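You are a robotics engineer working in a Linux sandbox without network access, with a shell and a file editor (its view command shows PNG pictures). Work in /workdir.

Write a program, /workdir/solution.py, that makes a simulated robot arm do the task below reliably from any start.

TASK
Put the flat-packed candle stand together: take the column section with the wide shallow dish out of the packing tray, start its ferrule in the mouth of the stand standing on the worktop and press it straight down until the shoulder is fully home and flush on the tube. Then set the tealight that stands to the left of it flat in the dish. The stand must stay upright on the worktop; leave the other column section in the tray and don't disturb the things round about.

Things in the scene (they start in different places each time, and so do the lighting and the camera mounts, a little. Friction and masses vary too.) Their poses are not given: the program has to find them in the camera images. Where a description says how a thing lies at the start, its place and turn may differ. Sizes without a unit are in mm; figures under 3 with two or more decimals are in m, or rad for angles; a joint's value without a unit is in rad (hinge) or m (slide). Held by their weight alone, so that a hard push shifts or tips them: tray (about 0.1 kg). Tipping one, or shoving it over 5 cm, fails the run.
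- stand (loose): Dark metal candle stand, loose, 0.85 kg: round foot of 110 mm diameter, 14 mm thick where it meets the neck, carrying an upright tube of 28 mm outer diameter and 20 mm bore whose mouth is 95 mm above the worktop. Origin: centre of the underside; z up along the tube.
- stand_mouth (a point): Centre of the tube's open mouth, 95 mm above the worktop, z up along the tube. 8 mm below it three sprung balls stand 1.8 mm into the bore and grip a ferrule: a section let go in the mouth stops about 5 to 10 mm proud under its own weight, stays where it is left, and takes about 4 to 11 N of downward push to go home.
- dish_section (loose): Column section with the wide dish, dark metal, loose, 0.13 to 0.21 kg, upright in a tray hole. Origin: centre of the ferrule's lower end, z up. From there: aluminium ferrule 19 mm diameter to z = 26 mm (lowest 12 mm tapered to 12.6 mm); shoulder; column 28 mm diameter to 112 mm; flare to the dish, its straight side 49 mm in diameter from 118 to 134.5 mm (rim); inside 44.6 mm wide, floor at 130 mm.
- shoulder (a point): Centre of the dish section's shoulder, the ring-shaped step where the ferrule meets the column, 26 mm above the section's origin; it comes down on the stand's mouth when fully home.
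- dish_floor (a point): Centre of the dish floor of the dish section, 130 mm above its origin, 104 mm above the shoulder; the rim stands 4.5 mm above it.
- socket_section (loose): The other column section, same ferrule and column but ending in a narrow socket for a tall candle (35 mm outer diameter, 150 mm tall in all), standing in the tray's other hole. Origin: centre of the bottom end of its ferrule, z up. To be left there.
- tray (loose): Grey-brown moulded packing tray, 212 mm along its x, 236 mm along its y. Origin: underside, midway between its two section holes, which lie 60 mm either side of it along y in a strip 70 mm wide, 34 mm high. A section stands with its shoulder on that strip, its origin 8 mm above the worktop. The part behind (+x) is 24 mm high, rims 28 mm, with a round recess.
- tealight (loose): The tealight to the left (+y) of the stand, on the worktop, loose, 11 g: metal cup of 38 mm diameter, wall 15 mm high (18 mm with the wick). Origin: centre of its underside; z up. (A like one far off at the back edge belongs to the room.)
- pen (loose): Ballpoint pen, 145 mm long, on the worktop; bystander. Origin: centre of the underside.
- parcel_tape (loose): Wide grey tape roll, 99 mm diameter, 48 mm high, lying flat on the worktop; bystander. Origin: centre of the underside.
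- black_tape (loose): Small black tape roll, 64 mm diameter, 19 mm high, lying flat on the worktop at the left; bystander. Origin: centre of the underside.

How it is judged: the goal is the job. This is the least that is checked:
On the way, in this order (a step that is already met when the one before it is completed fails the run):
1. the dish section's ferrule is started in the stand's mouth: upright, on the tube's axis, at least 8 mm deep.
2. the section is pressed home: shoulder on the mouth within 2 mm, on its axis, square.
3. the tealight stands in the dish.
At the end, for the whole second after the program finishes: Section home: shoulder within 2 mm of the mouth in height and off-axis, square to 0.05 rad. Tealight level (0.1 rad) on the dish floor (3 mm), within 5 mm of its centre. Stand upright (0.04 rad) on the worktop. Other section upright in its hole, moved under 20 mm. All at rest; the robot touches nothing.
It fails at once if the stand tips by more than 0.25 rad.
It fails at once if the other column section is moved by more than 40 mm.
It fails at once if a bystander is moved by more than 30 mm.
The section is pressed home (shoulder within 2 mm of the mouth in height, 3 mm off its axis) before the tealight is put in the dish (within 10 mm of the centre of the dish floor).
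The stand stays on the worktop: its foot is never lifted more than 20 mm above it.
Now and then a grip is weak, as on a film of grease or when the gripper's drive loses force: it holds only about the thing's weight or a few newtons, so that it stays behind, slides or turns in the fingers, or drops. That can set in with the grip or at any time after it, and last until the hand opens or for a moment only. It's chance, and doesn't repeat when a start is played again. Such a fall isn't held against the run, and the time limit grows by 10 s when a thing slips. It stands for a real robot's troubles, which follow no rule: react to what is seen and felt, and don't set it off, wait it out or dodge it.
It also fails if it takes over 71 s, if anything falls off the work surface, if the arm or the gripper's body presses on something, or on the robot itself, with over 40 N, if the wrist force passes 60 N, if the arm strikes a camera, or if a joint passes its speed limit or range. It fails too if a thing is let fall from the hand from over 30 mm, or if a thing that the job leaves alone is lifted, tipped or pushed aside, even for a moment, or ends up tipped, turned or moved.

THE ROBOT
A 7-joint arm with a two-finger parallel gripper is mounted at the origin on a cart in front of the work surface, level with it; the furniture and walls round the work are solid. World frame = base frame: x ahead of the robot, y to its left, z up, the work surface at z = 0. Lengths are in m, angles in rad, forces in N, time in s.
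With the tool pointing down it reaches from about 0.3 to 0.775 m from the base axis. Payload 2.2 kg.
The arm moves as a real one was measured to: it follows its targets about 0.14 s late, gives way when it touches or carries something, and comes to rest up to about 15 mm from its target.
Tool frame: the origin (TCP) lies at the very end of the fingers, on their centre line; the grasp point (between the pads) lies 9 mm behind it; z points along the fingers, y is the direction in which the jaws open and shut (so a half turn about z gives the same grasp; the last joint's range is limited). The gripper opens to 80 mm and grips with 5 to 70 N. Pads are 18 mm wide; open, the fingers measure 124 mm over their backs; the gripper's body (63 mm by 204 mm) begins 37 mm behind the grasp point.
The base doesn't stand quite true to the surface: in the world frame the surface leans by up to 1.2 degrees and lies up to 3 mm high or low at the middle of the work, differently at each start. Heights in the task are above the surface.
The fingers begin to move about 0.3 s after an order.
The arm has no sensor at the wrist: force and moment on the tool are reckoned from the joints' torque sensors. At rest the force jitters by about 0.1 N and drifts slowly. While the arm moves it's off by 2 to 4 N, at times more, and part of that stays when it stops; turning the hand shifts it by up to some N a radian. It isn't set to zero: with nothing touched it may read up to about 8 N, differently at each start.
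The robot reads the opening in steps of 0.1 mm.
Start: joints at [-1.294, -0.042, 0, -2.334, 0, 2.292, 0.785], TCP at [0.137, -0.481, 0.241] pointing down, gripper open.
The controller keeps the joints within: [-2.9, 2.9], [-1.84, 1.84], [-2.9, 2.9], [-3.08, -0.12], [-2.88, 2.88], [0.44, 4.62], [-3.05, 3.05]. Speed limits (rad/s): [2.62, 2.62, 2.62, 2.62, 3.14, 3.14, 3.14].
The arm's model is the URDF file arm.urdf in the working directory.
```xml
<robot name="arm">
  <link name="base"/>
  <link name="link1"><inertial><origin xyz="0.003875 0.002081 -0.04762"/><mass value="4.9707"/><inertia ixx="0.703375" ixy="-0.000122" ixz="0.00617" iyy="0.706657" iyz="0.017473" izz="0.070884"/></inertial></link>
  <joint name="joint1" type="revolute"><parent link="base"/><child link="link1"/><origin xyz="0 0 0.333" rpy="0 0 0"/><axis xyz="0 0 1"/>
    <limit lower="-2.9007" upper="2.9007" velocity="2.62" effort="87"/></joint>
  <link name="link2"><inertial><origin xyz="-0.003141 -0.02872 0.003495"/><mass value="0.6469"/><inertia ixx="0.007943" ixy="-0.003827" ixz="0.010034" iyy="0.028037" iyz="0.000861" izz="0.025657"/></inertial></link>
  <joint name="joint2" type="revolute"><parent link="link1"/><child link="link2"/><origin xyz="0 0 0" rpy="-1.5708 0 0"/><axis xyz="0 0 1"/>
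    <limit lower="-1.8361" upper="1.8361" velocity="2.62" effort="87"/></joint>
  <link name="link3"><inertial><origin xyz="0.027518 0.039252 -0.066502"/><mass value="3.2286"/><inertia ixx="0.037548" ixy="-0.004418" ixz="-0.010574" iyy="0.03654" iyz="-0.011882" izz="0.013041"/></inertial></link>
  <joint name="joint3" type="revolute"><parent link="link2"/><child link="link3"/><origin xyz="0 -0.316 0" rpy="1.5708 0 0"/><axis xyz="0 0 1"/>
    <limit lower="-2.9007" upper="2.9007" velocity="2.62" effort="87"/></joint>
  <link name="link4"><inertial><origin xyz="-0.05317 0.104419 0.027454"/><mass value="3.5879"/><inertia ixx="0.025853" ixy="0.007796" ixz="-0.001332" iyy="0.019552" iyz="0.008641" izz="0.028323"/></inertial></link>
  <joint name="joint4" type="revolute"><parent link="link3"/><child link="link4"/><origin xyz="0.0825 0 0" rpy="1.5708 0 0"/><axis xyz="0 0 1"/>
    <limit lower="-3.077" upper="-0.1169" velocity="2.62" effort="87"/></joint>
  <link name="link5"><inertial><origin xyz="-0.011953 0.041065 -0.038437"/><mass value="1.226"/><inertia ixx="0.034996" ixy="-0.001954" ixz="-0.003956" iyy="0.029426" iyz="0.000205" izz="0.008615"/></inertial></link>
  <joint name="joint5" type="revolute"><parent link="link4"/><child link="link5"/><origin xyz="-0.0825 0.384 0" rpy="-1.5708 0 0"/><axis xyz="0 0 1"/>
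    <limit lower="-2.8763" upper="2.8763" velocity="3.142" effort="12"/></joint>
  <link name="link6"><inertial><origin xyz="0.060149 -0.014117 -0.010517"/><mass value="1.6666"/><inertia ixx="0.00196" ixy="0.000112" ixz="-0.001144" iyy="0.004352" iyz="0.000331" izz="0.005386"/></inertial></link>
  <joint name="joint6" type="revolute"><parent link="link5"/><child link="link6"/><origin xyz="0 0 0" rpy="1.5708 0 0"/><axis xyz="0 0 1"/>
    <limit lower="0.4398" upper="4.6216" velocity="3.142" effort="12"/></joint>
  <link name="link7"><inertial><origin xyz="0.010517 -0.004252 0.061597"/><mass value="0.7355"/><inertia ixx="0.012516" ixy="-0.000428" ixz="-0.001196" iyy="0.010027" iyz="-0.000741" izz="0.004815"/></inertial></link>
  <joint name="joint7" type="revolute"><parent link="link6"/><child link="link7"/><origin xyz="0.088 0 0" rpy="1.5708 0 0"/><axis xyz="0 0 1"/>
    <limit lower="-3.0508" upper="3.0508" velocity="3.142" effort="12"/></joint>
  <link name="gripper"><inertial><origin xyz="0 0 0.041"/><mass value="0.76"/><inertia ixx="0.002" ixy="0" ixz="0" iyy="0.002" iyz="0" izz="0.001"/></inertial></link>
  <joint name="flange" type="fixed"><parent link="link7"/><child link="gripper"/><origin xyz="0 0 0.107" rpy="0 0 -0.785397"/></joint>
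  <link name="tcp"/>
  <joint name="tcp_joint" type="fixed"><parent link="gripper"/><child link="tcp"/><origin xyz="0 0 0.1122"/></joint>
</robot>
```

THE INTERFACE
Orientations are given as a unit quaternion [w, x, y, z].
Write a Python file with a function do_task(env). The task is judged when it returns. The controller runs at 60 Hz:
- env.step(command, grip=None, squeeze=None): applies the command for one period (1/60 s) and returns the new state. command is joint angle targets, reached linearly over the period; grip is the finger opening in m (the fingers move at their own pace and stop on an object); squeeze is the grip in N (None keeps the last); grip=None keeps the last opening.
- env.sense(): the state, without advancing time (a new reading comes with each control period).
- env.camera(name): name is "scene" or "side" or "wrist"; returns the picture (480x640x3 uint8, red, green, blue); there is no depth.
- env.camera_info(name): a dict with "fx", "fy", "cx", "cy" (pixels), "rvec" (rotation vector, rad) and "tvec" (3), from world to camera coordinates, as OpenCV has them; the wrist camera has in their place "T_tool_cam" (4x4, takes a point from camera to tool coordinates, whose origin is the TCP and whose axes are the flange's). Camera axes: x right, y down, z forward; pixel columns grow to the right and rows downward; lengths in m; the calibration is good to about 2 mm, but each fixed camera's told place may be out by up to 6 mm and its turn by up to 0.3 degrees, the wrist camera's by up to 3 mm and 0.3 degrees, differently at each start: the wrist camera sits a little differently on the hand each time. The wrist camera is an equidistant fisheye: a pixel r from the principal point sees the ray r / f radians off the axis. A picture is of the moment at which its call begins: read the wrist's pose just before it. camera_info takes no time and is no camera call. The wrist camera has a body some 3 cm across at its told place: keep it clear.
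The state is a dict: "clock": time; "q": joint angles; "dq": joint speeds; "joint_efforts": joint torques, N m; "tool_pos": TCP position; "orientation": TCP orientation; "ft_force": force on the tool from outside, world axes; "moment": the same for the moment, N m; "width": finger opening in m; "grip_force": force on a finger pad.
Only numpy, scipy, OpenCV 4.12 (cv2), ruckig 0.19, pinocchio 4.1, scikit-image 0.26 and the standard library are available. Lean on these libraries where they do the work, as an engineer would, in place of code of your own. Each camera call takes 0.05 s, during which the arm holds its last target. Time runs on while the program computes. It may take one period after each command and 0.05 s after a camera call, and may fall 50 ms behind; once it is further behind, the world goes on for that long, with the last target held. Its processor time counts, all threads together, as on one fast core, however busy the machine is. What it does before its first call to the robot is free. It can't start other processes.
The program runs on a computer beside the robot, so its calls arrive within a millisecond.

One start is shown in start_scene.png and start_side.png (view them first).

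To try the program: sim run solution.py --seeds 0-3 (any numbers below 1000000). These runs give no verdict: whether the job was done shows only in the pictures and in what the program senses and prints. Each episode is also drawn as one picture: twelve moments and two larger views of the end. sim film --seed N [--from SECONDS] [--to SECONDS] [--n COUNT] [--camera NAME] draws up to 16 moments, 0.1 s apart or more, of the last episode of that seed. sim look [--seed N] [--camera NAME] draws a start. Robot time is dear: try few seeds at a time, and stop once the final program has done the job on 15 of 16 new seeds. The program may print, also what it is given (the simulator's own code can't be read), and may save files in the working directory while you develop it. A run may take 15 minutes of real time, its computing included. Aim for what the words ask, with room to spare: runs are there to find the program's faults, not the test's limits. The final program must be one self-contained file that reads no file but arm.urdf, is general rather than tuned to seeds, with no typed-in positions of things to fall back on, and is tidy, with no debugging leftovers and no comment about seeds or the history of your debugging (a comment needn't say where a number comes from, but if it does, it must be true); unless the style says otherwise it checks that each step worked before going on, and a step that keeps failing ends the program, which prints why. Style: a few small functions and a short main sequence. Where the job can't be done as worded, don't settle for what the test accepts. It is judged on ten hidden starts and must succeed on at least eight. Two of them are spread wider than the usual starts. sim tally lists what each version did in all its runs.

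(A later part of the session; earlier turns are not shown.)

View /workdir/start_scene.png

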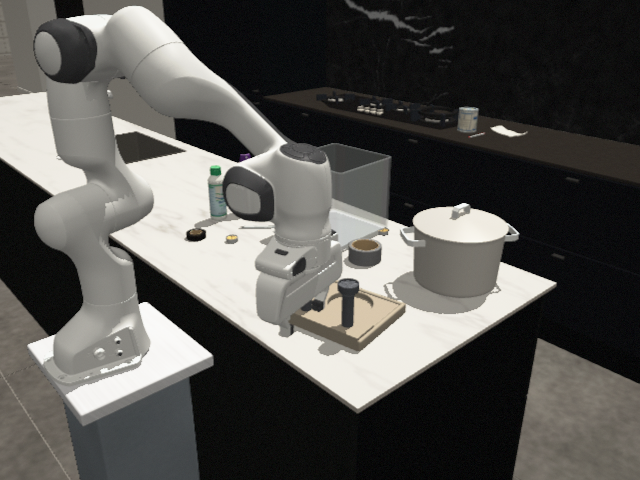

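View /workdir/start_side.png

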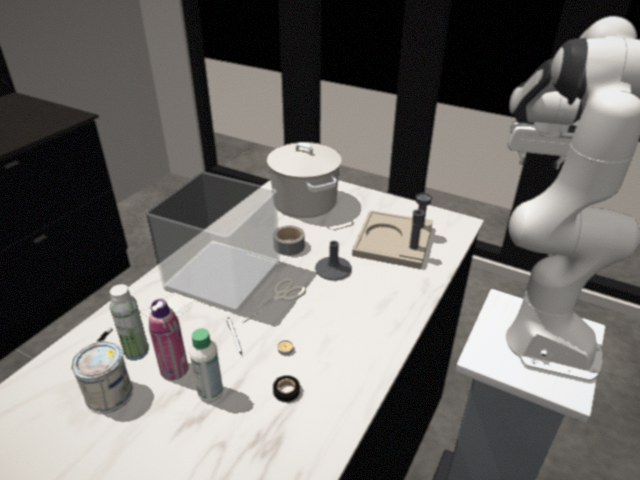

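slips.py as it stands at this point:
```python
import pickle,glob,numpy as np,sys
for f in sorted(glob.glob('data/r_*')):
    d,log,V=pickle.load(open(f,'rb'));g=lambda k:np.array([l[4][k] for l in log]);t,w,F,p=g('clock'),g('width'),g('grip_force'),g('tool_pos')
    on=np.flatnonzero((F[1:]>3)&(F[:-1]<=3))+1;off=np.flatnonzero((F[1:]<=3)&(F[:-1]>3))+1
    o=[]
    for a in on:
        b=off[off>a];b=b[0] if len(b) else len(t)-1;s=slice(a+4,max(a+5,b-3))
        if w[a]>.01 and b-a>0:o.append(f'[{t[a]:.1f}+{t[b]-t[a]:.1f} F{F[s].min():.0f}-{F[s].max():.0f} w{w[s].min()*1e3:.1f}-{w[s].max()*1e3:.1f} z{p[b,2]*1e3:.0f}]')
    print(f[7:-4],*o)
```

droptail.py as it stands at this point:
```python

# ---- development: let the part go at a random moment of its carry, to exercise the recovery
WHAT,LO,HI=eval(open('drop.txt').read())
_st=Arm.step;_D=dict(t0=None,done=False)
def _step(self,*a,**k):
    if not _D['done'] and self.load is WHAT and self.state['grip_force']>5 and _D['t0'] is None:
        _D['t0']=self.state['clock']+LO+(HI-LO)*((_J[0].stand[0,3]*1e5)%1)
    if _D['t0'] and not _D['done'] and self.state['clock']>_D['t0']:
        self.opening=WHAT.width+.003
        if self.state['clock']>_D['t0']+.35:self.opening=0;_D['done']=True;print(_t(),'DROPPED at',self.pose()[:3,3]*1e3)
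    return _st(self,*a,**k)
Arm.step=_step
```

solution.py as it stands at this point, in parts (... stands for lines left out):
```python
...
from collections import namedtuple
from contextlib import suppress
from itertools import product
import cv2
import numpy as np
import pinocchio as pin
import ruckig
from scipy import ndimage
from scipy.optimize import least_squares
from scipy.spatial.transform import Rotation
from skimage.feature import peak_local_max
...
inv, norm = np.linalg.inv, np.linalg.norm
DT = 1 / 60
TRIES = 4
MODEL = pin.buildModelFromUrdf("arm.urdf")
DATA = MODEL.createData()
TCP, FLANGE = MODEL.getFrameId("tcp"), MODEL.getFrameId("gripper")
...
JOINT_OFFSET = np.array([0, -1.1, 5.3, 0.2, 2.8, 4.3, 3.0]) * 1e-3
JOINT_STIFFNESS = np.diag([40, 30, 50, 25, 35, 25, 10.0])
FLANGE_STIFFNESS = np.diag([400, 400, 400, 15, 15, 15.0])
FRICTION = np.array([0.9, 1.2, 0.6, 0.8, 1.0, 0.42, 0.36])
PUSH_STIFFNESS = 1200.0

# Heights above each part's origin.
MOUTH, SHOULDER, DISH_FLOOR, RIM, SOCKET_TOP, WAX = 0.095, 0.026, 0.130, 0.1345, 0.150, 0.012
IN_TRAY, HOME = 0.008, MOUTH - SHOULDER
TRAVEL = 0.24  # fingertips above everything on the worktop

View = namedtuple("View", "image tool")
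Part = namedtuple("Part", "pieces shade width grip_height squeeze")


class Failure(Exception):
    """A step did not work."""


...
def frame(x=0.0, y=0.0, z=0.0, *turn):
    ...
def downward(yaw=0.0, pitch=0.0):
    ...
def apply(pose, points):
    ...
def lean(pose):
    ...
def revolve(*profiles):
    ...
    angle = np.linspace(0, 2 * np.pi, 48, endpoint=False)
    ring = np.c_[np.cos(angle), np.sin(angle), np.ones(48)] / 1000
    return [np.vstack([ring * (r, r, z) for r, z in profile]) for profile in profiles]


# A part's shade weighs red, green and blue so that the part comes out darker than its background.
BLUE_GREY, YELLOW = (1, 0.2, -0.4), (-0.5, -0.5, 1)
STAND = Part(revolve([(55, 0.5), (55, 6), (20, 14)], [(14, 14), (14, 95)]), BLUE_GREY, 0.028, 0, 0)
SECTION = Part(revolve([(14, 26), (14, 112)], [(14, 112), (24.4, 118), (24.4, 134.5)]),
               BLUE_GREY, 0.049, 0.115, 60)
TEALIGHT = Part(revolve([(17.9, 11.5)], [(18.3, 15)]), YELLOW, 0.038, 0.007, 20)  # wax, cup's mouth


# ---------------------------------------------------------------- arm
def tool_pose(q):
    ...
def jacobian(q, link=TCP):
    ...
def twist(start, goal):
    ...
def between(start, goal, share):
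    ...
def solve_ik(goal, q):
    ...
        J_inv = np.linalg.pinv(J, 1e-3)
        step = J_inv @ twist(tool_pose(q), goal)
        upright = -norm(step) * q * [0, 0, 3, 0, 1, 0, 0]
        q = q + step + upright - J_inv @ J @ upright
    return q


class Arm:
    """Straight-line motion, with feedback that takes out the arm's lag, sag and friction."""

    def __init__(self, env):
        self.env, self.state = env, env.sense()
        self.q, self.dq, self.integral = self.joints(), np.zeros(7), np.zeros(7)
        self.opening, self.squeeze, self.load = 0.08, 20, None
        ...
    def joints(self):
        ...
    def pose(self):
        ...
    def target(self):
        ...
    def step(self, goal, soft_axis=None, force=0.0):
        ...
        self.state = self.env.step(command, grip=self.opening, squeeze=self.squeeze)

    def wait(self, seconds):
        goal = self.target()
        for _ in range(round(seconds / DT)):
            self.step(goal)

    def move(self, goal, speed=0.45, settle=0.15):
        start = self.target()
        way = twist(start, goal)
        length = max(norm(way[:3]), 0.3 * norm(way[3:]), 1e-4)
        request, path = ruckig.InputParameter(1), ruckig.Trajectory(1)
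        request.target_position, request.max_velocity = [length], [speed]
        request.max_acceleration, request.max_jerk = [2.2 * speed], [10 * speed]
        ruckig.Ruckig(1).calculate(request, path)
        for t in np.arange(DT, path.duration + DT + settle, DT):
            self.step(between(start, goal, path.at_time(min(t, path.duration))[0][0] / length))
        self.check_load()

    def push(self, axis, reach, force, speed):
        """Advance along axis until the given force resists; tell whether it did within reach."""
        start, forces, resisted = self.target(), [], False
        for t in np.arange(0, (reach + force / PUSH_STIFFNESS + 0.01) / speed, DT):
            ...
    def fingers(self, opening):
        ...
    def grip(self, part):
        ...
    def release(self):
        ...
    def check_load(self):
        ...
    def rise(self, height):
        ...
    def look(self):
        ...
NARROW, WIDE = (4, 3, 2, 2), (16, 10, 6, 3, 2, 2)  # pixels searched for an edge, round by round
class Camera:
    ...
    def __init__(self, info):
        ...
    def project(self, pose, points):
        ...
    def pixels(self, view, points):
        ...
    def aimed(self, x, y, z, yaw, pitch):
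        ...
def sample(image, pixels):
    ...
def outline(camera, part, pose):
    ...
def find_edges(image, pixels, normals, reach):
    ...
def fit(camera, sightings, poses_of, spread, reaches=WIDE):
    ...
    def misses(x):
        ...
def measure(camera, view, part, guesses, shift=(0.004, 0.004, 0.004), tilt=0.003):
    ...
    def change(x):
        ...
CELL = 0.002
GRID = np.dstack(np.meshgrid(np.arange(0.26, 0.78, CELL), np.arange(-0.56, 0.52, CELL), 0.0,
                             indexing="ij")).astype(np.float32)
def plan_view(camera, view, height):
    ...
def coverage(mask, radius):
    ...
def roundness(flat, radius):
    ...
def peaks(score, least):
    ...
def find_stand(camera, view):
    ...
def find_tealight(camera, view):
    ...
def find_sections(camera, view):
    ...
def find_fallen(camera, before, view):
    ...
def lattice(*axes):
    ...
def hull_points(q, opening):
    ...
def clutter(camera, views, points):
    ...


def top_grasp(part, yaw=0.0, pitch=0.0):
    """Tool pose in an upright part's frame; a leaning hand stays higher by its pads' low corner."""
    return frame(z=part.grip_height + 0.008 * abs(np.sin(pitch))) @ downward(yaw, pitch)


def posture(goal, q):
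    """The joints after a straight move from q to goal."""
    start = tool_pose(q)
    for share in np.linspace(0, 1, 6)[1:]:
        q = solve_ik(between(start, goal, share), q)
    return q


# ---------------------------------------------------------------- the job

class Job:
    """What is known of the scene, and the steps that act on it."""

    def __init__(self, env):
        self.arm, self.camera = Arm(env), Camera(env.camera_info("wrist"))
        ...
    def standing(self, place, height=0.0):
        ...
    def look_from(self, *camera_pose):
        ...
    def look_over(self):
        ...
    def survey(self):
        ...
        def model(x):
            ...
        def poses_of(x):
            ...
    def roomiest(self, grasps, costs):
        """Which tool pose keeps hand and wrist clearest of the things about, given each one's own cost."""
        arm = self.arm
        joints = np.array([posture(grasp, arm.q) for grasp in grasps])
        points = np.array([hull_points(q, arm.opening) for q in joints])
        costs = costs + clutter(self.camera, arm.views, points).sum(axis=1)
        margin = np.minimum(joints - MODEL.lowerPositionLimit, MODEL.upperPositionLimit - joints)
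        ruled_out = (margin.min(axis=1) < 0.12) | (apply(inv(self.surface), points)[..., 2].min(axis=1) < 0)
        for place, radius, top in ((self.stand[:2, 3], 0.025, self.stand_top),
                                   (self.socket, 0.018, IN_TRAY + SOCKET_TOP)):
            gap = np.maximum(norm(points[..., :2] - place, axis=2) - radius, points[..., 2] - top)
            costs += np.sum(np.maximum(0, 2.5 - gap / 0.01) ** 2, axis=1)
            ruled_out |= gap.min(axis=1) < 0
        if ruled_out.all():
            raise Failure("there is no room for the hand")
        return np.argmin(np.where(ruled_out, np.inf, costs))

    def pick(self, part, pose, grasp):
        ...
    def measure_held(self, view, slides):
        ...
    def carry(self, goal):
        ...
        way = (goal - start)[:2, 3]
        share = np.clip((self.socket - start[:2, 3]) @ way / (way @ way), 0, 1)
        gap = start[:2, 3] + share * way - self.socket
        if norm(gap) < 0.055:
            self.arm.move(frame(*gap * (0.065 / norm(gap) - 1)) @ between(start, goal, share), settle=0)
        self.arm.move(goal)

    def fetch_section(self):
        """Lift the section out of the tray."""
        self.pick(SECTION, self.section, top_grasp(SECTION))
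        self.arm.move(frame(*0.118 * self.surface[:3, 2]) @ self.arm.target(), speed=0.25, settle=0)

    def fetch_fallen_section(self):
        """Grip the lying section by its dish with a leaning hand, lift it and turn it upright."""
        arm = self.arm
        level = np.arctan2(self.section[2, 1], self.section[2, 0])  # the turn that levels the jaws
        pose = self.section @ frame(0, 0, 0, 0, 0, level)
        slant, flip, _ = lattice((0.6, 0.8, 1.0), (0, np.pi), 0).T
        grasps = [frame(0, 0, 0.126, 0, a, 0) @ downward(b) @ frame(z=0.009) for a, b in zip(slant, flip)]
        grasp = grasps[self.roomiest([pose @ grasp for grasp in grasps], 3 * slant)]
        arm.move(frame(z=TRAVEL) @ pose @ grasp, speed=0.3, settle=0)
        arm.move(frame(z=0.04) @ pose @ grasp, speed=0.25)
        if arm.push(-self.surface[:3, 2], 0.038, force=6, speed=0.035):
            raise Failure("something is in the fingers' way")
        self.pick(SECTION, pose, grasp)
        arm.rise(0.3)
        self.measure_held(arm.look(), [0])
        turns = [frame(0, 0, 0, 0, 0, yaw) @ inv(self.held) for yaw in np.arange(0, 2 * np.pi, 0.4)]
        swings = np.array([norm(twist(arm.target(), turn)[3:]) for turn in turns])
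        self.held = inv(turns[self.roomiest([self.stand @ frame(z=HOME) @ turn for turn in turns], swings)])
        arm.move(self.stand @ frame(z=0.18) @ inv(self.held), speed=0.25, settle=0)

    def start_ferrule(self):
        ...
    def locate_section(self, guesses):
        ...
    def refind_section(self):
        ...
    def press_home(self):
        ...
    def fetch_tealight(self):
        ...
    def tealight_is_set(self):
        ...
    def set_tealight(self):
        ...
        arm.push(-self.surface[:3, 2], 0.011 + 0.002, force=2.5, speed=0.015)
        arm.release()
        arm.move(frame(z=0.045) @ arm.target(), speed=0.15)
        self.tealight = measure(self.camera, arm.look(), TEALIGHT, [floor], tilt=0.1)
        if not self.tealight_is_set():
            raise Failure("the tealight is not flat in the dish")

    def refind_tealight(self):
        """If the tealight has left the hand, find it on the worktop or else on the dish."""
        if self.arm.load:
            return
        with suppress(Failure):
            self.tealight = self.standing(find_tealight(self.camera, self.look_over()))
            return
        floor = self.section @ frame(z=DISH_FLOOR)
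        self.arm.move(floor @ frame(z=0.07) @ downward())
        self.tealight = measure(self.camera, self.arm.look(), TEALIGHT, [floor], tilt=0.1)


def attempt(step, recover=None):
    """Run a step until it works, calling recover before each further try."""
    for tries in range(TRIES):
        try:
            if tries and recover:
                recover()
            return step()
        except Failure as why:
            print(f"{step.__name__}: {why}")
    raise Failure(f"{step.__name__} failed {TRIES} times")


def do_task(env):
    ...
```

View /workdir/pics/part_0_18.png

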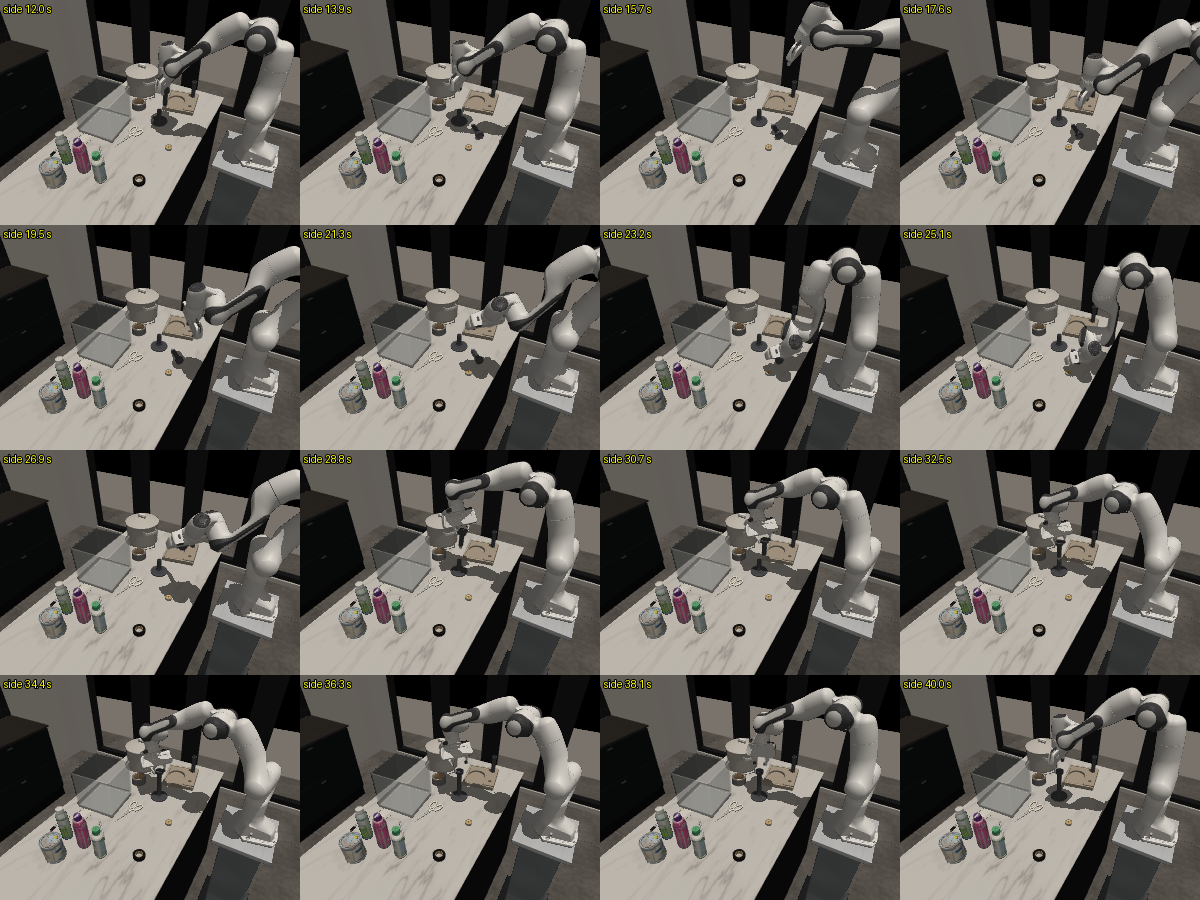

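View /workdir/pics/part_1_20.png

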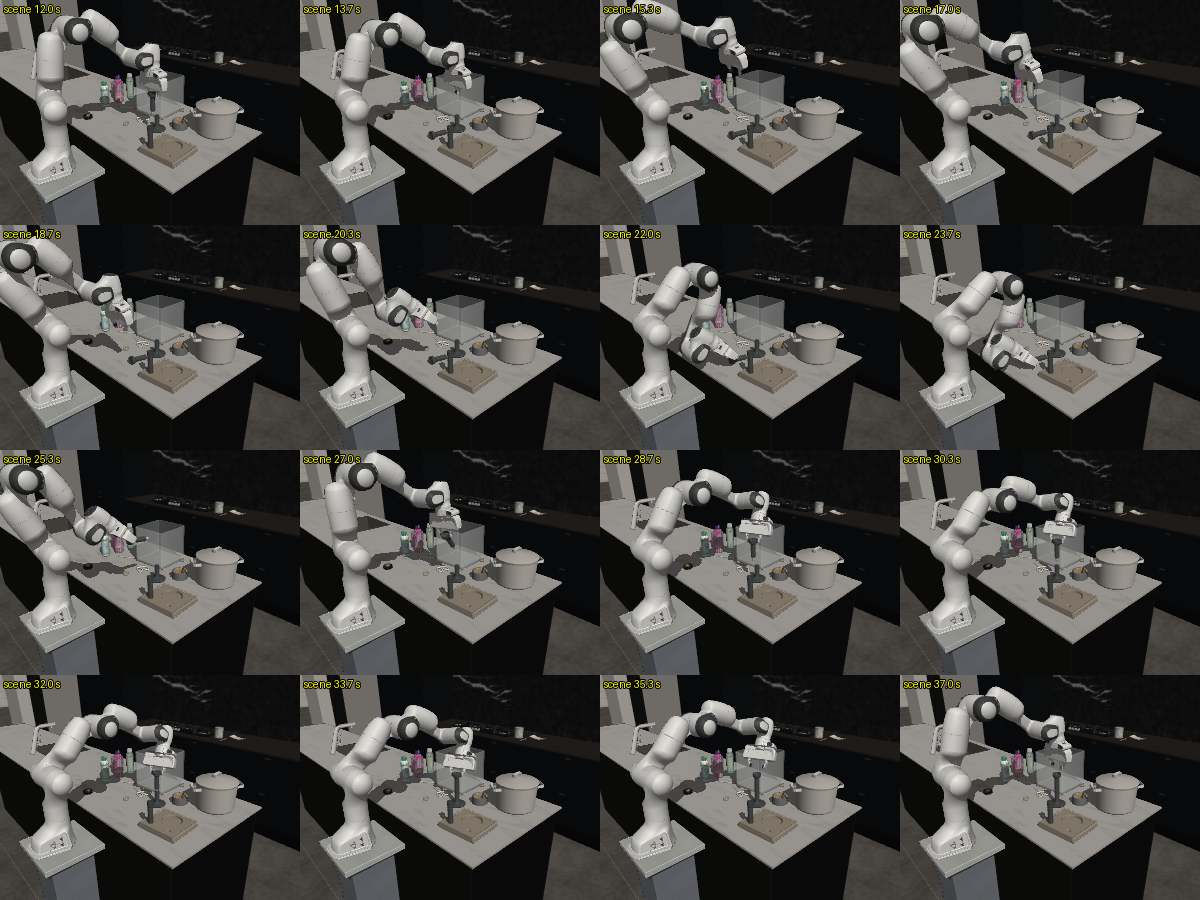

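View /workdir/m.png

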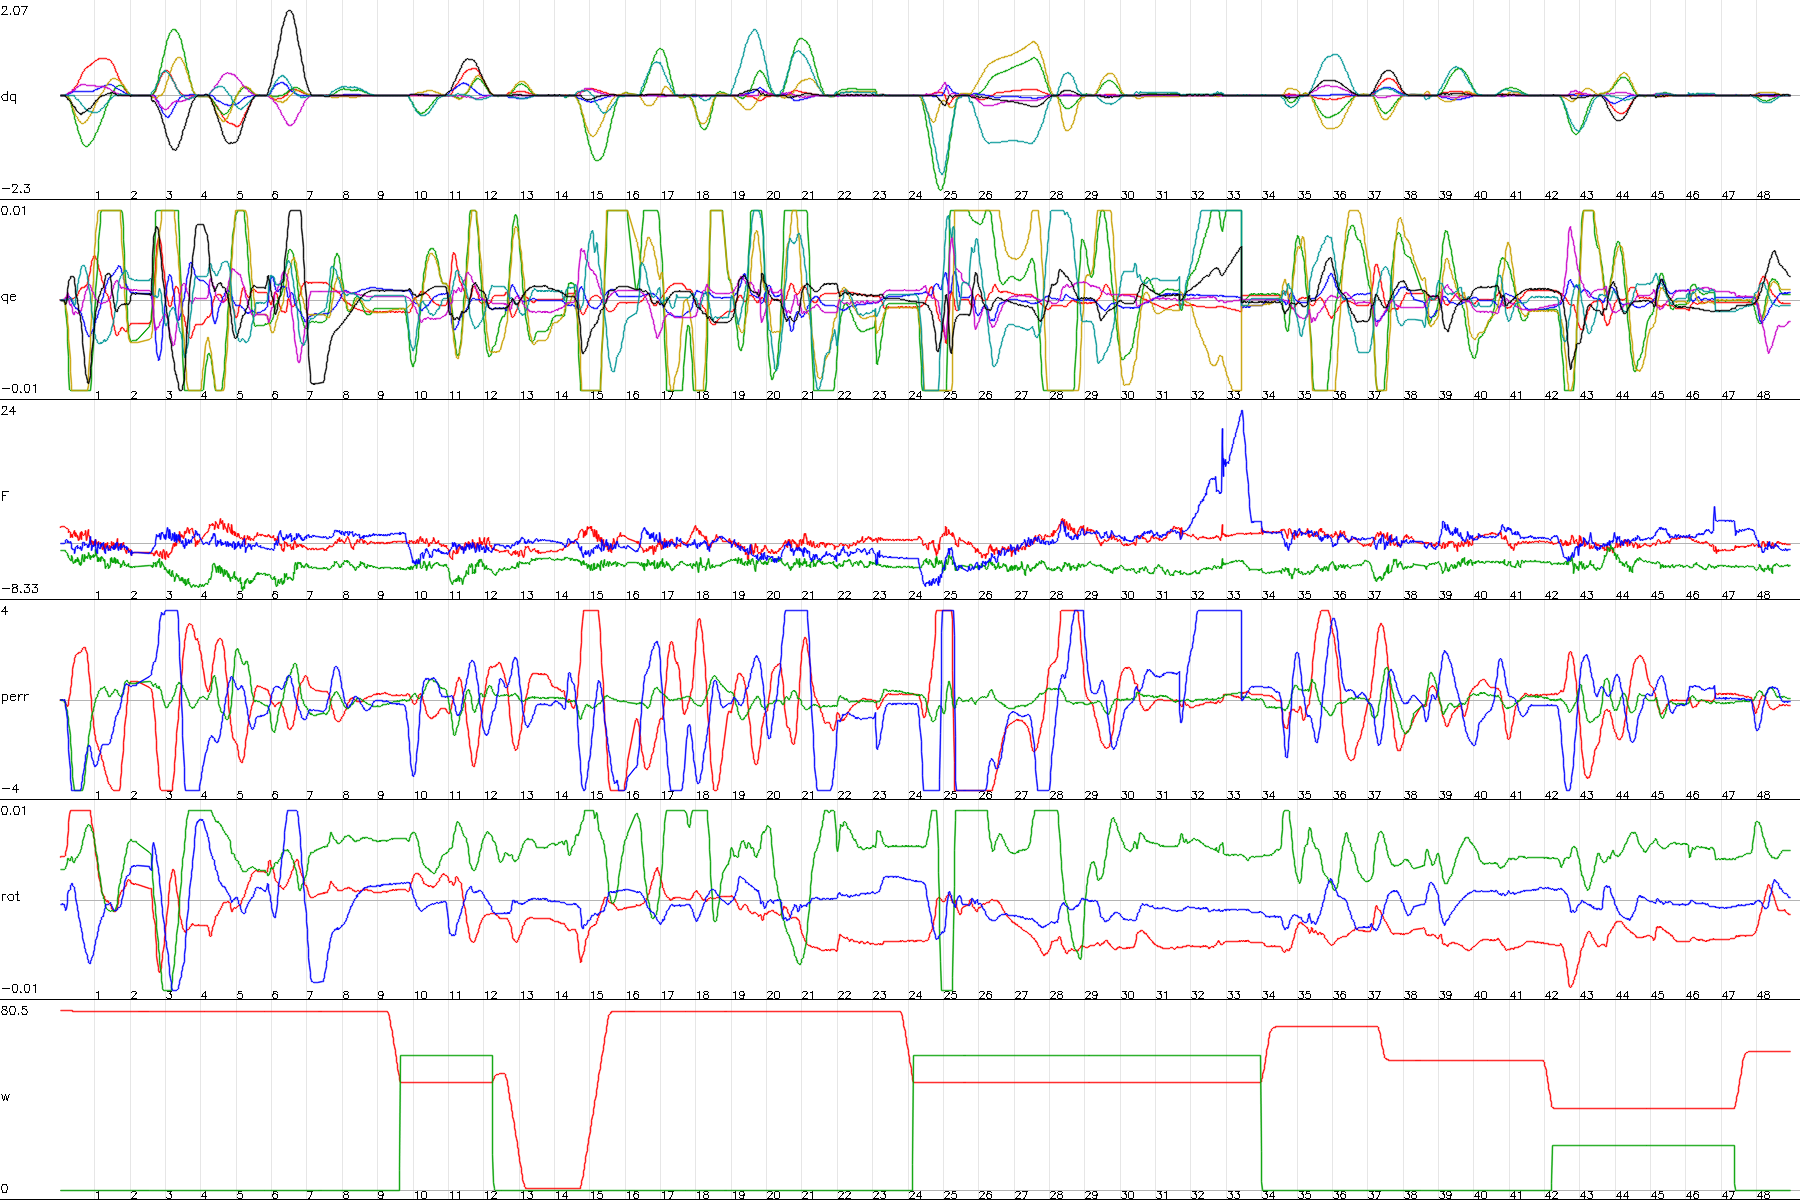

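```bash
cd /workdir; python3 - <<'E'
s=open('solution.py').read()
def rep(a,b):
    global s
    assert s.count(a)==1,a
    s=s.replace(a,b)
def between(a,b,new):
    global s
    i=s.index(a);j=s.index(b,i);s=s[:i]+new+s[j:]
between("def posture(","# ---------------------------------------------------------------- the job","")
rep('''class Arm:''','''def joint_path(goal, q, steps):
    """The joints along a straight move from q to goal."""
    start, path = tool_pose(q), [q]
    for share in np.linspace(0, 1, steps + 1)[1:]:
        path.append(solve_ik(between(start, goal, share), path[-1]))
    return np.array(path)


class Arm:''')
rep("posture(grasp, arm.q)","joint_path(grasp, arm.q, 5)[-1]")
between("    def move(self","        ruckig.Ruckig",'''    def move(self, goal, speed=0.45, settle=0.15):
        """Go straight to goal, more slowly if a joint would pass two thirds of its top speed."""
        start = self.target()
        way = twist(start, goal)
        length = max(norm(way[:3]), 0.3 * norm(way[3:]), 1e-4)
        least_time = 8 * np.max(abs(np.diff(joint_path(goal, self.q, 8), axis=0)) / MODEL.velocityLimit)
        request, path = ruckig.InputParameter(1), ruckig.Trajectory(1)
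        request.target_position = [length]
        request.max_velocity = [min(speed, 0.66 * length / (least_time + 1e-6))]
        request.max_acceleration, request.max_jerk = [2.2 * speed], [10 * speed]
''')
between("        for place, radius, top in","            gap =",'''        posts = ((self.stand[:2, 3], 0.025, self.stand_top), (self.socket, 0.018, IN_TRAY + SOCKET_TOP),
                 ((0, 0), 0.11, 0.45))  # the last is the robot's own base
        for place, radius, top in posts:
''')
between("    def fetch_section","    def fetch_fallen",'''    def fetch_section(self):
        """Lift the section out of the tray; if the grip feels weak, put it back for a fresh one."""
        arm, up = self.arm, self.surface[:3, 2]
        self.pick(SECTION, self.section, top_grasp(SECTION))
        grasp = arm.target()
        arm.move(frame(*0.118 * up) @ grasp, speed=0.25, settle=0)
        if arm.state["grip_force"] < SECTION.squeeze / 4:
            arm.move(frame(*0.05 * up) @ grasp, speed=0.15)
            arm.push(-up, 0.05, force=4, speed=0.04)
            arm.release()
            raise Failure("the grip is weak")

''')
rep('"pieces shade width grip_height squeeze")','"pieces shade width grip_height squeeze", defaults=(0, 0, 0))')
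rep("BLUE_GREY, 0.028, 0, 0)","BLUE_GREY)")
open('solution.py','w').write(s)
E
cat > droptail.py <<'E'

# ---- development: faults injected to exercise the recovery
MODES=eval(open('drop.txt').read())
_st=Arm.step;_D=dict(t0=None,done=False)
def _step(self,*a,**k):
    if self.load is None and _D['t0'] is None:return _st(self,*a,**k)
    r=_J[0].section[0,3]*1e5 if _D['t0'] is None else _D['r']
    r=_D.setdefault('r',r);WHAT,LO,HI,HOW=MODES[int(r)%len(MODES)]
    if not _D['done'] and self.load is WHAT and self.state['grip_force']>5 and _D['t0'] is None:
        _D['t0']=self.state['clock']+LO+(HI-LO)*(r%1);print(_t(),'FAULT',HOW,round(_D['t0'],1))
    if _D['t0'] and not _D['done'] and self.state['clock']>_D['t0']:
        if HOW=='drop':
            self.opening=WHAT.width+.003
            if self.state['clock']>_D['t0']+.35:self.opening=0;_D['done']=True;print(_t(),'DROPPED at',self.pose()[:3,3]*1e3)
        elif self.load is None:_D['done']=True
        elif HOW=='loose':self.opening=WHAT.width+.001
        else:self.squeeze=5
    return _st(self,*a,**k)
Arm.step=_step
E
cat solution.py devtail.py droptail.py > drop.py
run(){ echo "$1" > drop.txt; sim run drop.py --seeds $2 | grep -v -e drawn -e printed -e ' fit ' -e survey; }
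run "[(SECTION,0.1,0.2,'weak')]" 21; run "[(SECTION,5.0,5.4,'loose')]" 22;  run "[(TEALIGHT,0.8,3.4,'drop')]" 23-26
```

```text
seed 21: ran (45.26 s, 0.56 s of it while the program computed)
  peaks (forces smoothed over 0.04 s; joint_speed as a share of its limit): {'wrist_N': 21.05, 'joint_speed': 0.65}
      9.6 FAULT weak 9.7
     13.5 push 4 False tcp in stand [  17.5 -362.7  122.8] w 49.0
    start_ferrule: the grip is weak
     19.5   sec [100] [-3.5  3.  -0.1  0.4  0.5]
     24.5   sec [92] [-0.7  0.1 -1.  -1.2 -3.7]
     24.5   stand [100] [ 0.  0.  0.  0. -0.]
     27.1 push 6 False tcp in stand [  0.9  -0.3 199.6] w 48.1
     29.1 push 20 True tcp in stand [  1.   -0.1 183.9] w 48.1
     31.1   sec [91] [-0.3  0.  -0.   1.1  1. ]
     32.6   tea [93] [-0.5  0.9 -1.4  0.   0.1]
     32.6 choice 29 yaw,pitch deg [ -0.    0.9 179.4]
     34.6   tea [100] [ 0.1  0.3  2.2 -0.6 -0.4]
     39.3   tea [98] [-0.7  0.2 -3.8  4.5 85.5]
     41.9 push 2.5 True tcp in stand [  0.6  -0.3 210. ] w 35.6
     43.8   tea [92] [ 0.2 -0.2  0.1 -9.2 -3.4]
    Done: the section is home and the tealight stands in the dish.
     43.8 key 469_69
1 run
seed 22: ran (37.62 s, 0.48 s of it while the program computed)
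  peaks (forces smoothed over 0.04 s; joint_speed as a share of its limit): {'wrist_N': 23.39, 'joint_speed': 0.65}
      9.4 FAULT loose 14.6
     12.1   sec [93] [-0.7  0.  -1.1  0.6 -3.2]
     12.1   stand [97] [0. 0. 0. 0. 0.]
     14.6 push 6 False tcp in stand [  0.9  -0.1 199.8] w 48.1
     15.9 push 20 False tcp in stand [  0.9  -0.1 179.6] w 50.0
     17.8   sec [30, 96] [ 0.6 -0.1  6.8  1.4  1.2]
    press_home: the section is not pressed home (11.8 mm proud)
     21.7 push 20 True tcp in stand [  0.7  -0.2 183.7] w 48.1
     23.7   sec [90] [-0.3 -0.2  0.2  0.9 -0.7]
     25.2   tea [100] [0.5 0.5 0.2 0.  0.2]
     25.2 choice 29 yaw,pitch deg [ -0.    0.4 179.7]
     27.3   tea [97] [-0.3  0.1  0.2  1.  -0. ]
     32.1   tea [97] [-0.2  0.  -0.   9.3 -3.5]
     34.3 push 2.5 True tcp in stand [  0.3  -0.2 205.8] w 36.4
     36.2   tea [94] [ 0.  -0.1 -0.4 15.   2.4]
    Done: the section is home and the tealight stands in the dish.
     36.2 key 537_-15
1 run
seed 23: ran (37.84 s, 0.38 s of it while the program computed)
  peaks (forces smoothed over 0.04 s; joint_speed as a share of its limit): {'wrist_N': 20.84, 'joint_speed': 0.66}
     12.5   sec [97] [ 0.1  0.1  0.4 -0.9 -0.6]
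     12.5   stand [95] [ 0.  -0.1  0.   0.   0. ]
     15.1 push 6 False tcp in stand [  0.1  -0.1 198.1] w 48.1
     17.0 push 20 True tcp in stand [  0.2  -0.3 183.7] w 48.1
     19.0   sec [82, 84, 28, 81, 82, 82] [-0.5 -0.3 -4.4 -0.7 -0. ]
     20.2   tea [95] [ 0.1  1.2 -1.4 -0.1  0.1]
     20.2 choice 21 yaw,pitch deg [ -91.7   -0.6 -179.6]
     23.7   tea [99] [ 0.2  0.1  1.5  0.2 -0.3]
     25.6 FAULT drop 27.5
     27.8 DROPPED at [444.7 155.2 231.1]
     28.1   tea [10, 8, 9, 11] [-0.1  0.6  1.6 14.  16.9]
    set_tealight: a part is not where it should be (11% of its outline is seen)
    set_tealight: the part slipped out of the fingers
     33.0   tea [0, 0] [0. 0. 0. 0. 0.]
    set_tealight: a part is not where it should be (0% of its outline is seen)
     36.4   tea [0, 0] [0. 0. 0. 0. 0.]
    set_tealight: a part is not where it should be (0% of its outline is seen)
    Giving up: set_tealight failed 4 times
     36.4 key 450_153
seed 24: ran (37.16 s, 0.59 s of it while the program computed)
  peaks (forces smoothed over 0.04 s; joint_speed as a share of its limit): {'wrist_N': 20.52, 'joint_speed': 0.66}
     13.0   sec [84, 76, 50, 26, 83, 74, 75, 56] [-0.4  0.  -0.6 -2.  -2.9]
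     13.0   stand [100] [0.1 0.1 0.  0.  0. ]
     15.6 push 6 False tcp in stand [  0.5  -0.3 199.1] w 48.1
     17.5 push 20 True tcp in stand [  0.6  -0.1 184.4] w 48.1
     19.5   sec [88] [-0.4  0.   0.4 -0.7  0.1]
     20.9   tea [97] [-0.2  0.9 -0.8 -0.   0.1]
     20.9 choice 29 yaw,pitch deg [  -0.    -0.7 -179.1]
     23.0   tea [95] [-0.1  0.2  0.6  0.1 -0. ]
     24.9 FAULT drop 26.9
     27.3 DROPPED at [573.7   9.8 225.7]
     27.6   tea [1, 1, 8, 7] [ 0.5 -2.1 -1.8 10.3 -8.8]
    set_tealight: a part is not where it should be (8% of its outline is seen)
    set_tealight: the part slipped out of the fingers
     32.1   tea [0, 0] [0. 0. 0. 0. 0.]
    set_tealight: a part is not where it should be (0% of its outline is seen)
     35.7   tea [0, 0] [0. 0. 0. 0. 0.]
    set_tealight: a part is not where it should be (0% of its outline is seen)
    Giving up: set_tealight failed 4 times
     35.7 key 576_12
seed 25: ran (36.73 s, 0.49 s of it while the program computed)
  peaks (forces smoothed over 0.04 s; joint_speed as a share of its limit): {'wrist_N': 20.22, 'joint_speed': 0.62}
     12.8   sec [87] [-0.6  0.2 -0.8  0.3 -0.1]
     12.8   stand [99] [ 0.1 -0.  -0.  -0.   0. ]
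     15.4 push 6 False tcp in stand [  0.7  -0.3 199.5] w 48.1
     17.3 push 20 True tcp in stand [  0.8  -0.4 183.7] w 48.1
     19.3   sec [77, 78, 28, 77, 77, 78] [ 0.3 -0.4 -5.  -0.3 -1.1]
     20.8   tea [92] [-0.5  0.6 -2.   0.1  0. ]
     20.8 choice 30 yaw,pitch deg [ 11.5   0.8 179.8]
     23.2   tea [99] [-0.3  0.1  1.4  0.7 -0.7]
     25.1 FAULT drop 27.4
     27.7 DROPPED at [ 442.4 -112.5  230.8]
     27.8   tea [5, 9, 19, 18] [  1.7  -1.9  -1.1 -16.8  26.3]
    set_tealight: a part is not where it should be (19% of its outline is seen)
    set_tealight: the part slipped out of the fingers
     32.2   tea [0, 5] [ 3.4 -2.9 -0.7  0.   0. ]
    set_tealight: a part is not where it should be (5% of its outline is seen)
     35.3   tea [0, 7] [ 4.2 -3.7 -0.7  0.   0. ]
    set_tealight: a part is not where it should be (7% of its outline is seen)
    Giving up: set_tealight failed 4 times
     35.3 key 438_-113
seed 26: ran (38.55 s, 0.4 s of it while the program computed)
  peaks (forces smoothed over 0.04 s; joint_speed as a share of its limit): {'wrist_N': 20.46, 'joint_speed': 0.66}
     11.6   sec [94] [ 0.4 -0.   0.4  0.3  0.4]
     11.6   stand [100] [-0.  -0.1 -0.  -0.  -0. ]
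     14.2 push 6 False tcp in stand [ -0.5  -0.  198.2] w 48.4
     16.1 push 20 True tcp in stand [ -0.3  -0.1 181.8] w 47.8
     18.1   sec [89] [-0.5 -0.1  0.1 -0.7 -0.5]
     19.4   tea [97] [-0.4  0.5 -1.1  0.   0.1]
     19.4 choice 29 yaw,pitch deg [ -0.    0.2 179.6]
     21.4   tea [96] [-0.6  0.1  0.6  0.3 -1. ]
     23.3 FAULT drop 26.0
     26.0   tea [99] [  0.5   0.2   0.7   3.8 -15. ]
     26.3 DROPPED at [461.2  -5.3 225.4]
    set_tealight: the part slipped out of the fingers
     31.1   tea [0, 0] [0. 0. 0. 0. 0.]
    set_tealight: a part is not where it should be (0% of its outline is seen)
     34.1   tea [0, 0] [0. 0. 0. 0. 0.]
    set_tealight: a part is not where it should be (0% of its outline is seen)
     37.1   tea [0, 0] [0. 0. 0. 0. 0.]
    set_tealight: a part is not where it should be (0% of its outline is seen)
    Giving up: set_tealight failed 4 times
     37.1 key 461_-6
4 run
```

```bash
cd /workdir; python3 - <<'E'
import pickle,cv2,numpy as np
im=[]
for k in('450_153','576_12','438_-113','461_-6'):
    V=pickle.load(open(f'data/r_{k}.pkl','rb'))[2];im.append(cv2.resize(V[-2][1][:400,:,::-1],None,fx=1.5,fy=1.5))
cv2.imwrite('m0.png',np.vstack([np.hstack(im[:2]),np.hstack(im[2:])]))
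E
python3 slips.py | grep -e 469_69 -e 461_-6; sim film --seed 26 --from 26 --to 27.5 --n 16 --camera side
```

View /workdir/m0.png

```text
461_-6 [9.2+7.3 F24-65 w47.8-48.4 z181] [23.3+3.0 F20-20 w36.0-36.0 z225]
469_69 [9.5+4.2 F5-60 w48.1-49.0 z130] [21.6+7.8 F60-60 w48.1-48.1 z188] [36.5+0.8 F20-20 w36.0-36.2 z161] [37.4+4.9 F20-20 w35.5-35.6 z214]
picture: /workdir/pics/part_2_26.png
```

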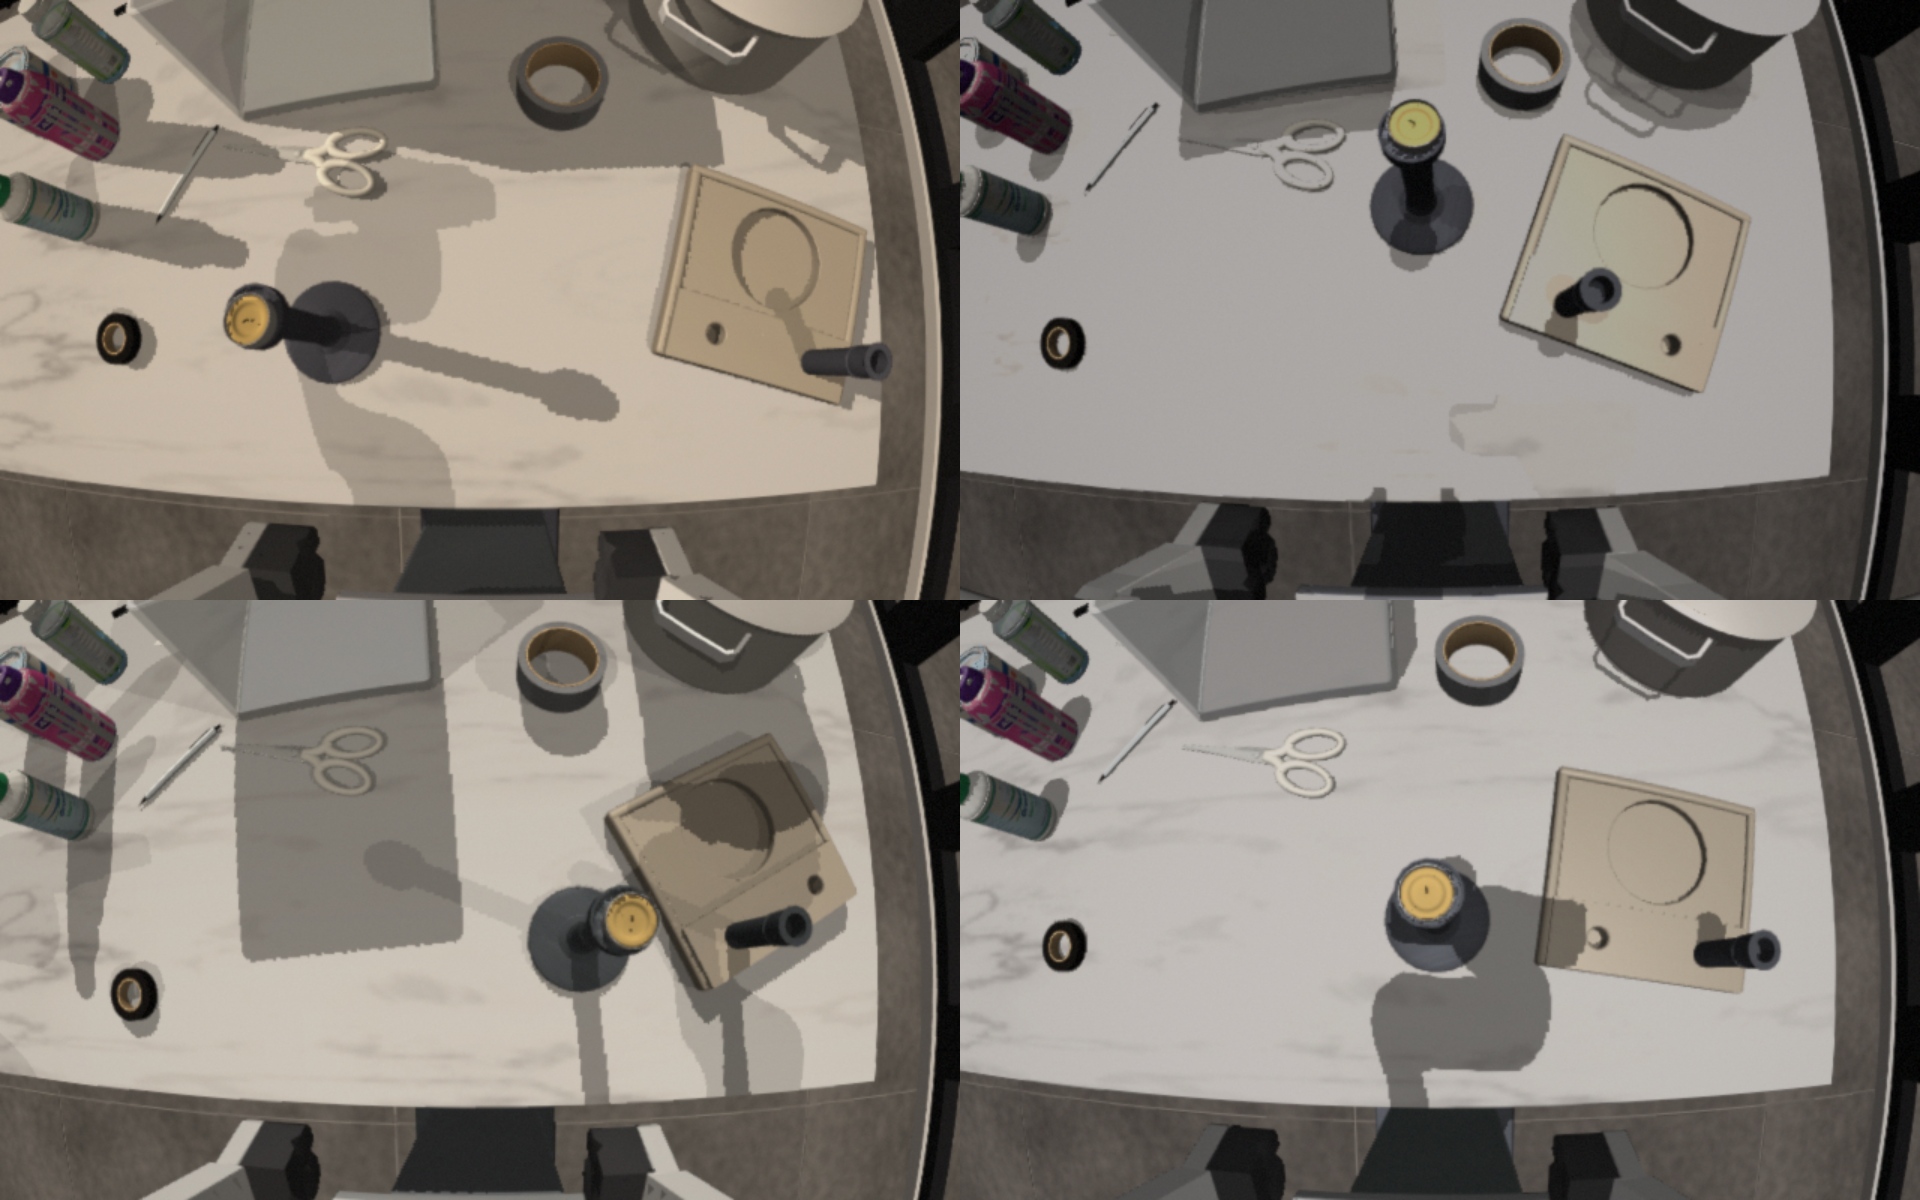

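```bash
cd /workdir; python3 - <<'E'
s=open('solution.py').read()
def between(a,b,new):
    global s
    i=s.index(a);j=s.index(b,i);s=s[:i]+new+s[j:]
s=s.replace("TRIES = 4","TRIES = 5")
between("    def refind_tealight","\n\ndef attempt",'''    def refind_tealight(self):
        """If the tealight has left the hand, find it on the dish or else on the worktop."""
        if self.arm.load:
            return
        floor = self.section @ frame(z=DISH_FLOOR)
        view = self.look_over()
        try:
            on_dish = measure(self.camera, view, TEALIGHT, [floor], tilt=0.05)
        except Failure:
            self.tealight = self.standing(find_tealight(self.camera, view))
            return
        self.arm.move(floor @ frame(z=0.055) @ downward(), speed=0.3)
        self.tealight = measure(self.camera, self.arm.look(), TEALIGHT, [floor, on_dish], tilt=0.1)
''')
open('solution.py','w').write(s)
E
cat solution.py devtail.py droptail.py > drop.py
run(){ echo "$1" > drop.txt; sim run drop.py --seeds $2 | grep -v -e drawn -e printed -e ' fit ' -e survey -e ' sec ' -e ' stand \[[0-9]' -e 'push 6' -e 'push 20'; }
run "[(TEALIGHT,1.9,2.3,'drop')]" 25-26; run "[(TEALIGHT,0.5,1.7,'drop')]" 27-30
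```

```text
seed 25: ran (33.22 s, 0.42 s of it while the program computed)
  peaks (forces smoothed over 0.04 s; joint_speed as a share of its limit): {'wrist_N': 20.19, 'joint_speed': 0.62}
     20.9   tea [93] [-0.5  0.5 -2.4  0.1  0. ]
     20.9 choice 29 yaw,pitch deg [ -0.    0.8 179.6]
     22.8   tea [99] [-0.3  0.3  1.8  0.7 -0.6]
     24.7 FAULT drop 26.7
     27.0 DROPPED at [ 441.  -104.7  231.1]
     27.4   tea [10, 13, 6, 10] [  0.9  -0.7   0.1 -24.4  23.3]
    set_tealight: a part is not where it should be (13% of its outline is seen)
    set_tealight: the part slipped out of the fingers
     30.1   tea [96] [ 2.2  2.6 -2.  -6.6 -1. ]
     31.8   tea [34, 95] [-0.7  0.7  1.5 19.4 -2.3]
    Done: the section is home and the tealight stands in the dish.
     31.8 key 438_-113
seed 26: ran (31.78 s, 0.52 s of it while the program computed)
  peaks (forces smoothed over 0.04 s; joint_speed as a share of its limit): {'wrist_N': 20.68, 'joint_speed': 0.66}
     19.4   tea [93] [-0.3  0.4 -0.9  0.   0.1]
     19.4 choice 29 yaw,pitch deg [ -0.    0.2 179.6]
     21.5   tea [97] [-0.6  0.1  0.3  0.3 -1.1]
     23.3 FAULT drop 25.5
     25.8 DROPPED at [462.   -4.5 225.9]
     26.0   tea [1, 2, 1, 1] [-0.2 -0.8  0.2  4.5 -0.9]
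    set_tealight: a part is not where it should be (2% of its outline is seen)
    set_tealight: the part slipped out of the fingers
     28.7   tea [100] [  0.1   1.3  -1.    3.  -14. ]
     30.4   tea [99] [  0.3   1.5   0.5   4.8 -19.3]
    Done: the section is home and the tealight stands in the dish.
     30.4 key 461_-6
2 run
seed 27: ran (32.15 s, 1.12 s of it while the program computed)
  peaks (forces smoothed over 0.04 s; joint_speed as a share of its limit): {'wrist_N': 20.1, 'joint_speed': 0.66}
     19.7   tea [95] [-0.6  1.2 -1.2  0.   0.1]
     19.7 choice 29 yaw,pitch deg [  -0.    -0.7 -179.3]
     21.8   tea [95] [-0.2  0.3  1.1 -0.3 -0.5]
     23.6 FAULT drop 25.2
     25.6 DROPPED at [435.1 169.2 236. ]
    set_tealight: the part slipped out of the fingers
     28.9   tea [0, 0] [0. 0. 0. 0. 0.]
    set_tealight: no upright tealight is to be seen
     29.4   tea [0, 0] [0. 0. 0. 0. 0.]
    set_tealight: no upright tealight is to be seen
     30.0   tea [0, 0] [0. 0. 0. 0. 0.]
    set_tealight: no upright tealight is to be seen
     30.5   tea [0, 0] [0. 0. 0. 0. 0.]
    set_tealight: no upright tealight is to be seen
    Giving up: set_tealight failed 5 times
     30.5 key 517_36
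seed 28: ran (44.28 s, 0.85 s of it while the program computed)
  peaks (forces smoothed over 0.04 s; joint_speed as a share of its limit): {'wrist_N': 20.58, 'joint_speed': 0.66}
     20.6   tea [95] [-0.6  1.2 -1.   0.   0. ]
     20.6 choice 29 yaw,pitch deg [  -0.    -0.7 -179.9]
     22.6   tea [99] [-0.3  0.3  0.7 -0.5 -0.5]
     24.5 FAULT drop 25.7
     26.1 DROPPED at [595.9 279.1 238.7]
    set_tealight: the part slipped out of the fingers
     29.9   tea [0, 0] [0. 0. 0. 0. 0.]
     31.9   tea [92] [-3.2 -2.3 -0.8  0.1  0. ]
     31.9 choice 29 yaw,pitch deg [  -0.    -0.7 -179.9]
     34.0   tea [96] [-0.2  0.3  0.7  0.4 -0.8]
     38.7   tea [99] [  0.2   0.6   0.5   8.9 -12.7]
     41.0 push 2.5 True tcp in stand [  0.   -0.6 205.4] w 36.8
     42.8   tea [96] [  0.3   0.1   0.2   3.6 -18. ]
    Done: the section is home and the tealight stands in the dish.
     42.8 key 597_-19
seed 29: ran (43.37 s, 0.67 s of it while the program computed)
  peaks (forces smoothed over 0.04 s; joint_speed as a share of its limit): {'wrist_N': 21.13, 'joint_speed': 0.66}
     19.9   tea [93] [ 0.9  0.4 -0.2 -0.   0.1]
     19.9 choice 29 yaw,pitch deg [  0.   -0.  178.9]
     22.0   tea [97] [-0.2  0.2  0.7 -0.7 -0.4]
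     23.9 FAULT drop 24.9
     25.3 DROPPED at [591.3 334.5 240. ]
    set_tealight: the part slipped out of the fingers
     29.1   tea [0, 0] [0. 0. 0. 0. 0.]
     31.0   tea [94] [ 1.6  2.  -0.4 -0.   0.1]
     31.0 choice 29 yaw,pitch deg [  0.   -0.  178.9]
     33.1   tea [97] [-0.2  0.1  0.9 -0.7 -0.4]
     37.8   tea [100] [  0.1   0.1   0.4 -11.4  -7. ]
     40.0 push 2.5 True tcp in stand [  0.2  -0.3 205.8] w 36.0
     41.9   tea [96] [  0.2  -0.1   0.2 -15.6  -6.7]
    Done: the section is home and the tealight stands in the dish.
     41.9 key 510_104
seed 30: ran (46.88 s, 1.32 s of it while the program computed)
  peaks (forces smoothed over 0.04 s; joint_speed as a share of its limit): {'wrist_N': 20.32, 'joint_speed': 0.65}
     21.3   tea [90] [-0.5  1.2 -2.3 -0.   0.1]
     21.3 choice 30 yaw,pitch deg [ 11.5  -0.8 179.3]
     23.7   tea [96] [-0.3  0.1  1.4  0.7 -0.1]
     25.6 FAULT drop 26.2
     26.6 DROPPED at [426.2 382.2 216.5]
    set_tealight: the part slipped out of the fingers
     31.2   tea [0, 0] [0. 0. 0. 0. 0.]
     33.7   tea [98] [ 0.5  3.  -1.6  0.   0.2]
     33.7 choice 30 yaw,pitch deg [ 11.5  -0.8 179.3]
     36.2   tea [99] [-0.4  0.2  0.8  0.8 -0.1]
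     41.2   tea [99] [-0.1  0.2  0.2 11.8 -3.3]
     43.5 push 2.5 True tcp in stand [  0.1   0.1 205. ] w 36.0
     45.4   tea [95] [ 0.2 -0.1  0.1 13.6 -2.5]
    Done: the section is home and the tealight stands in the dish.
     45.4 key 537_-34
4 run
```

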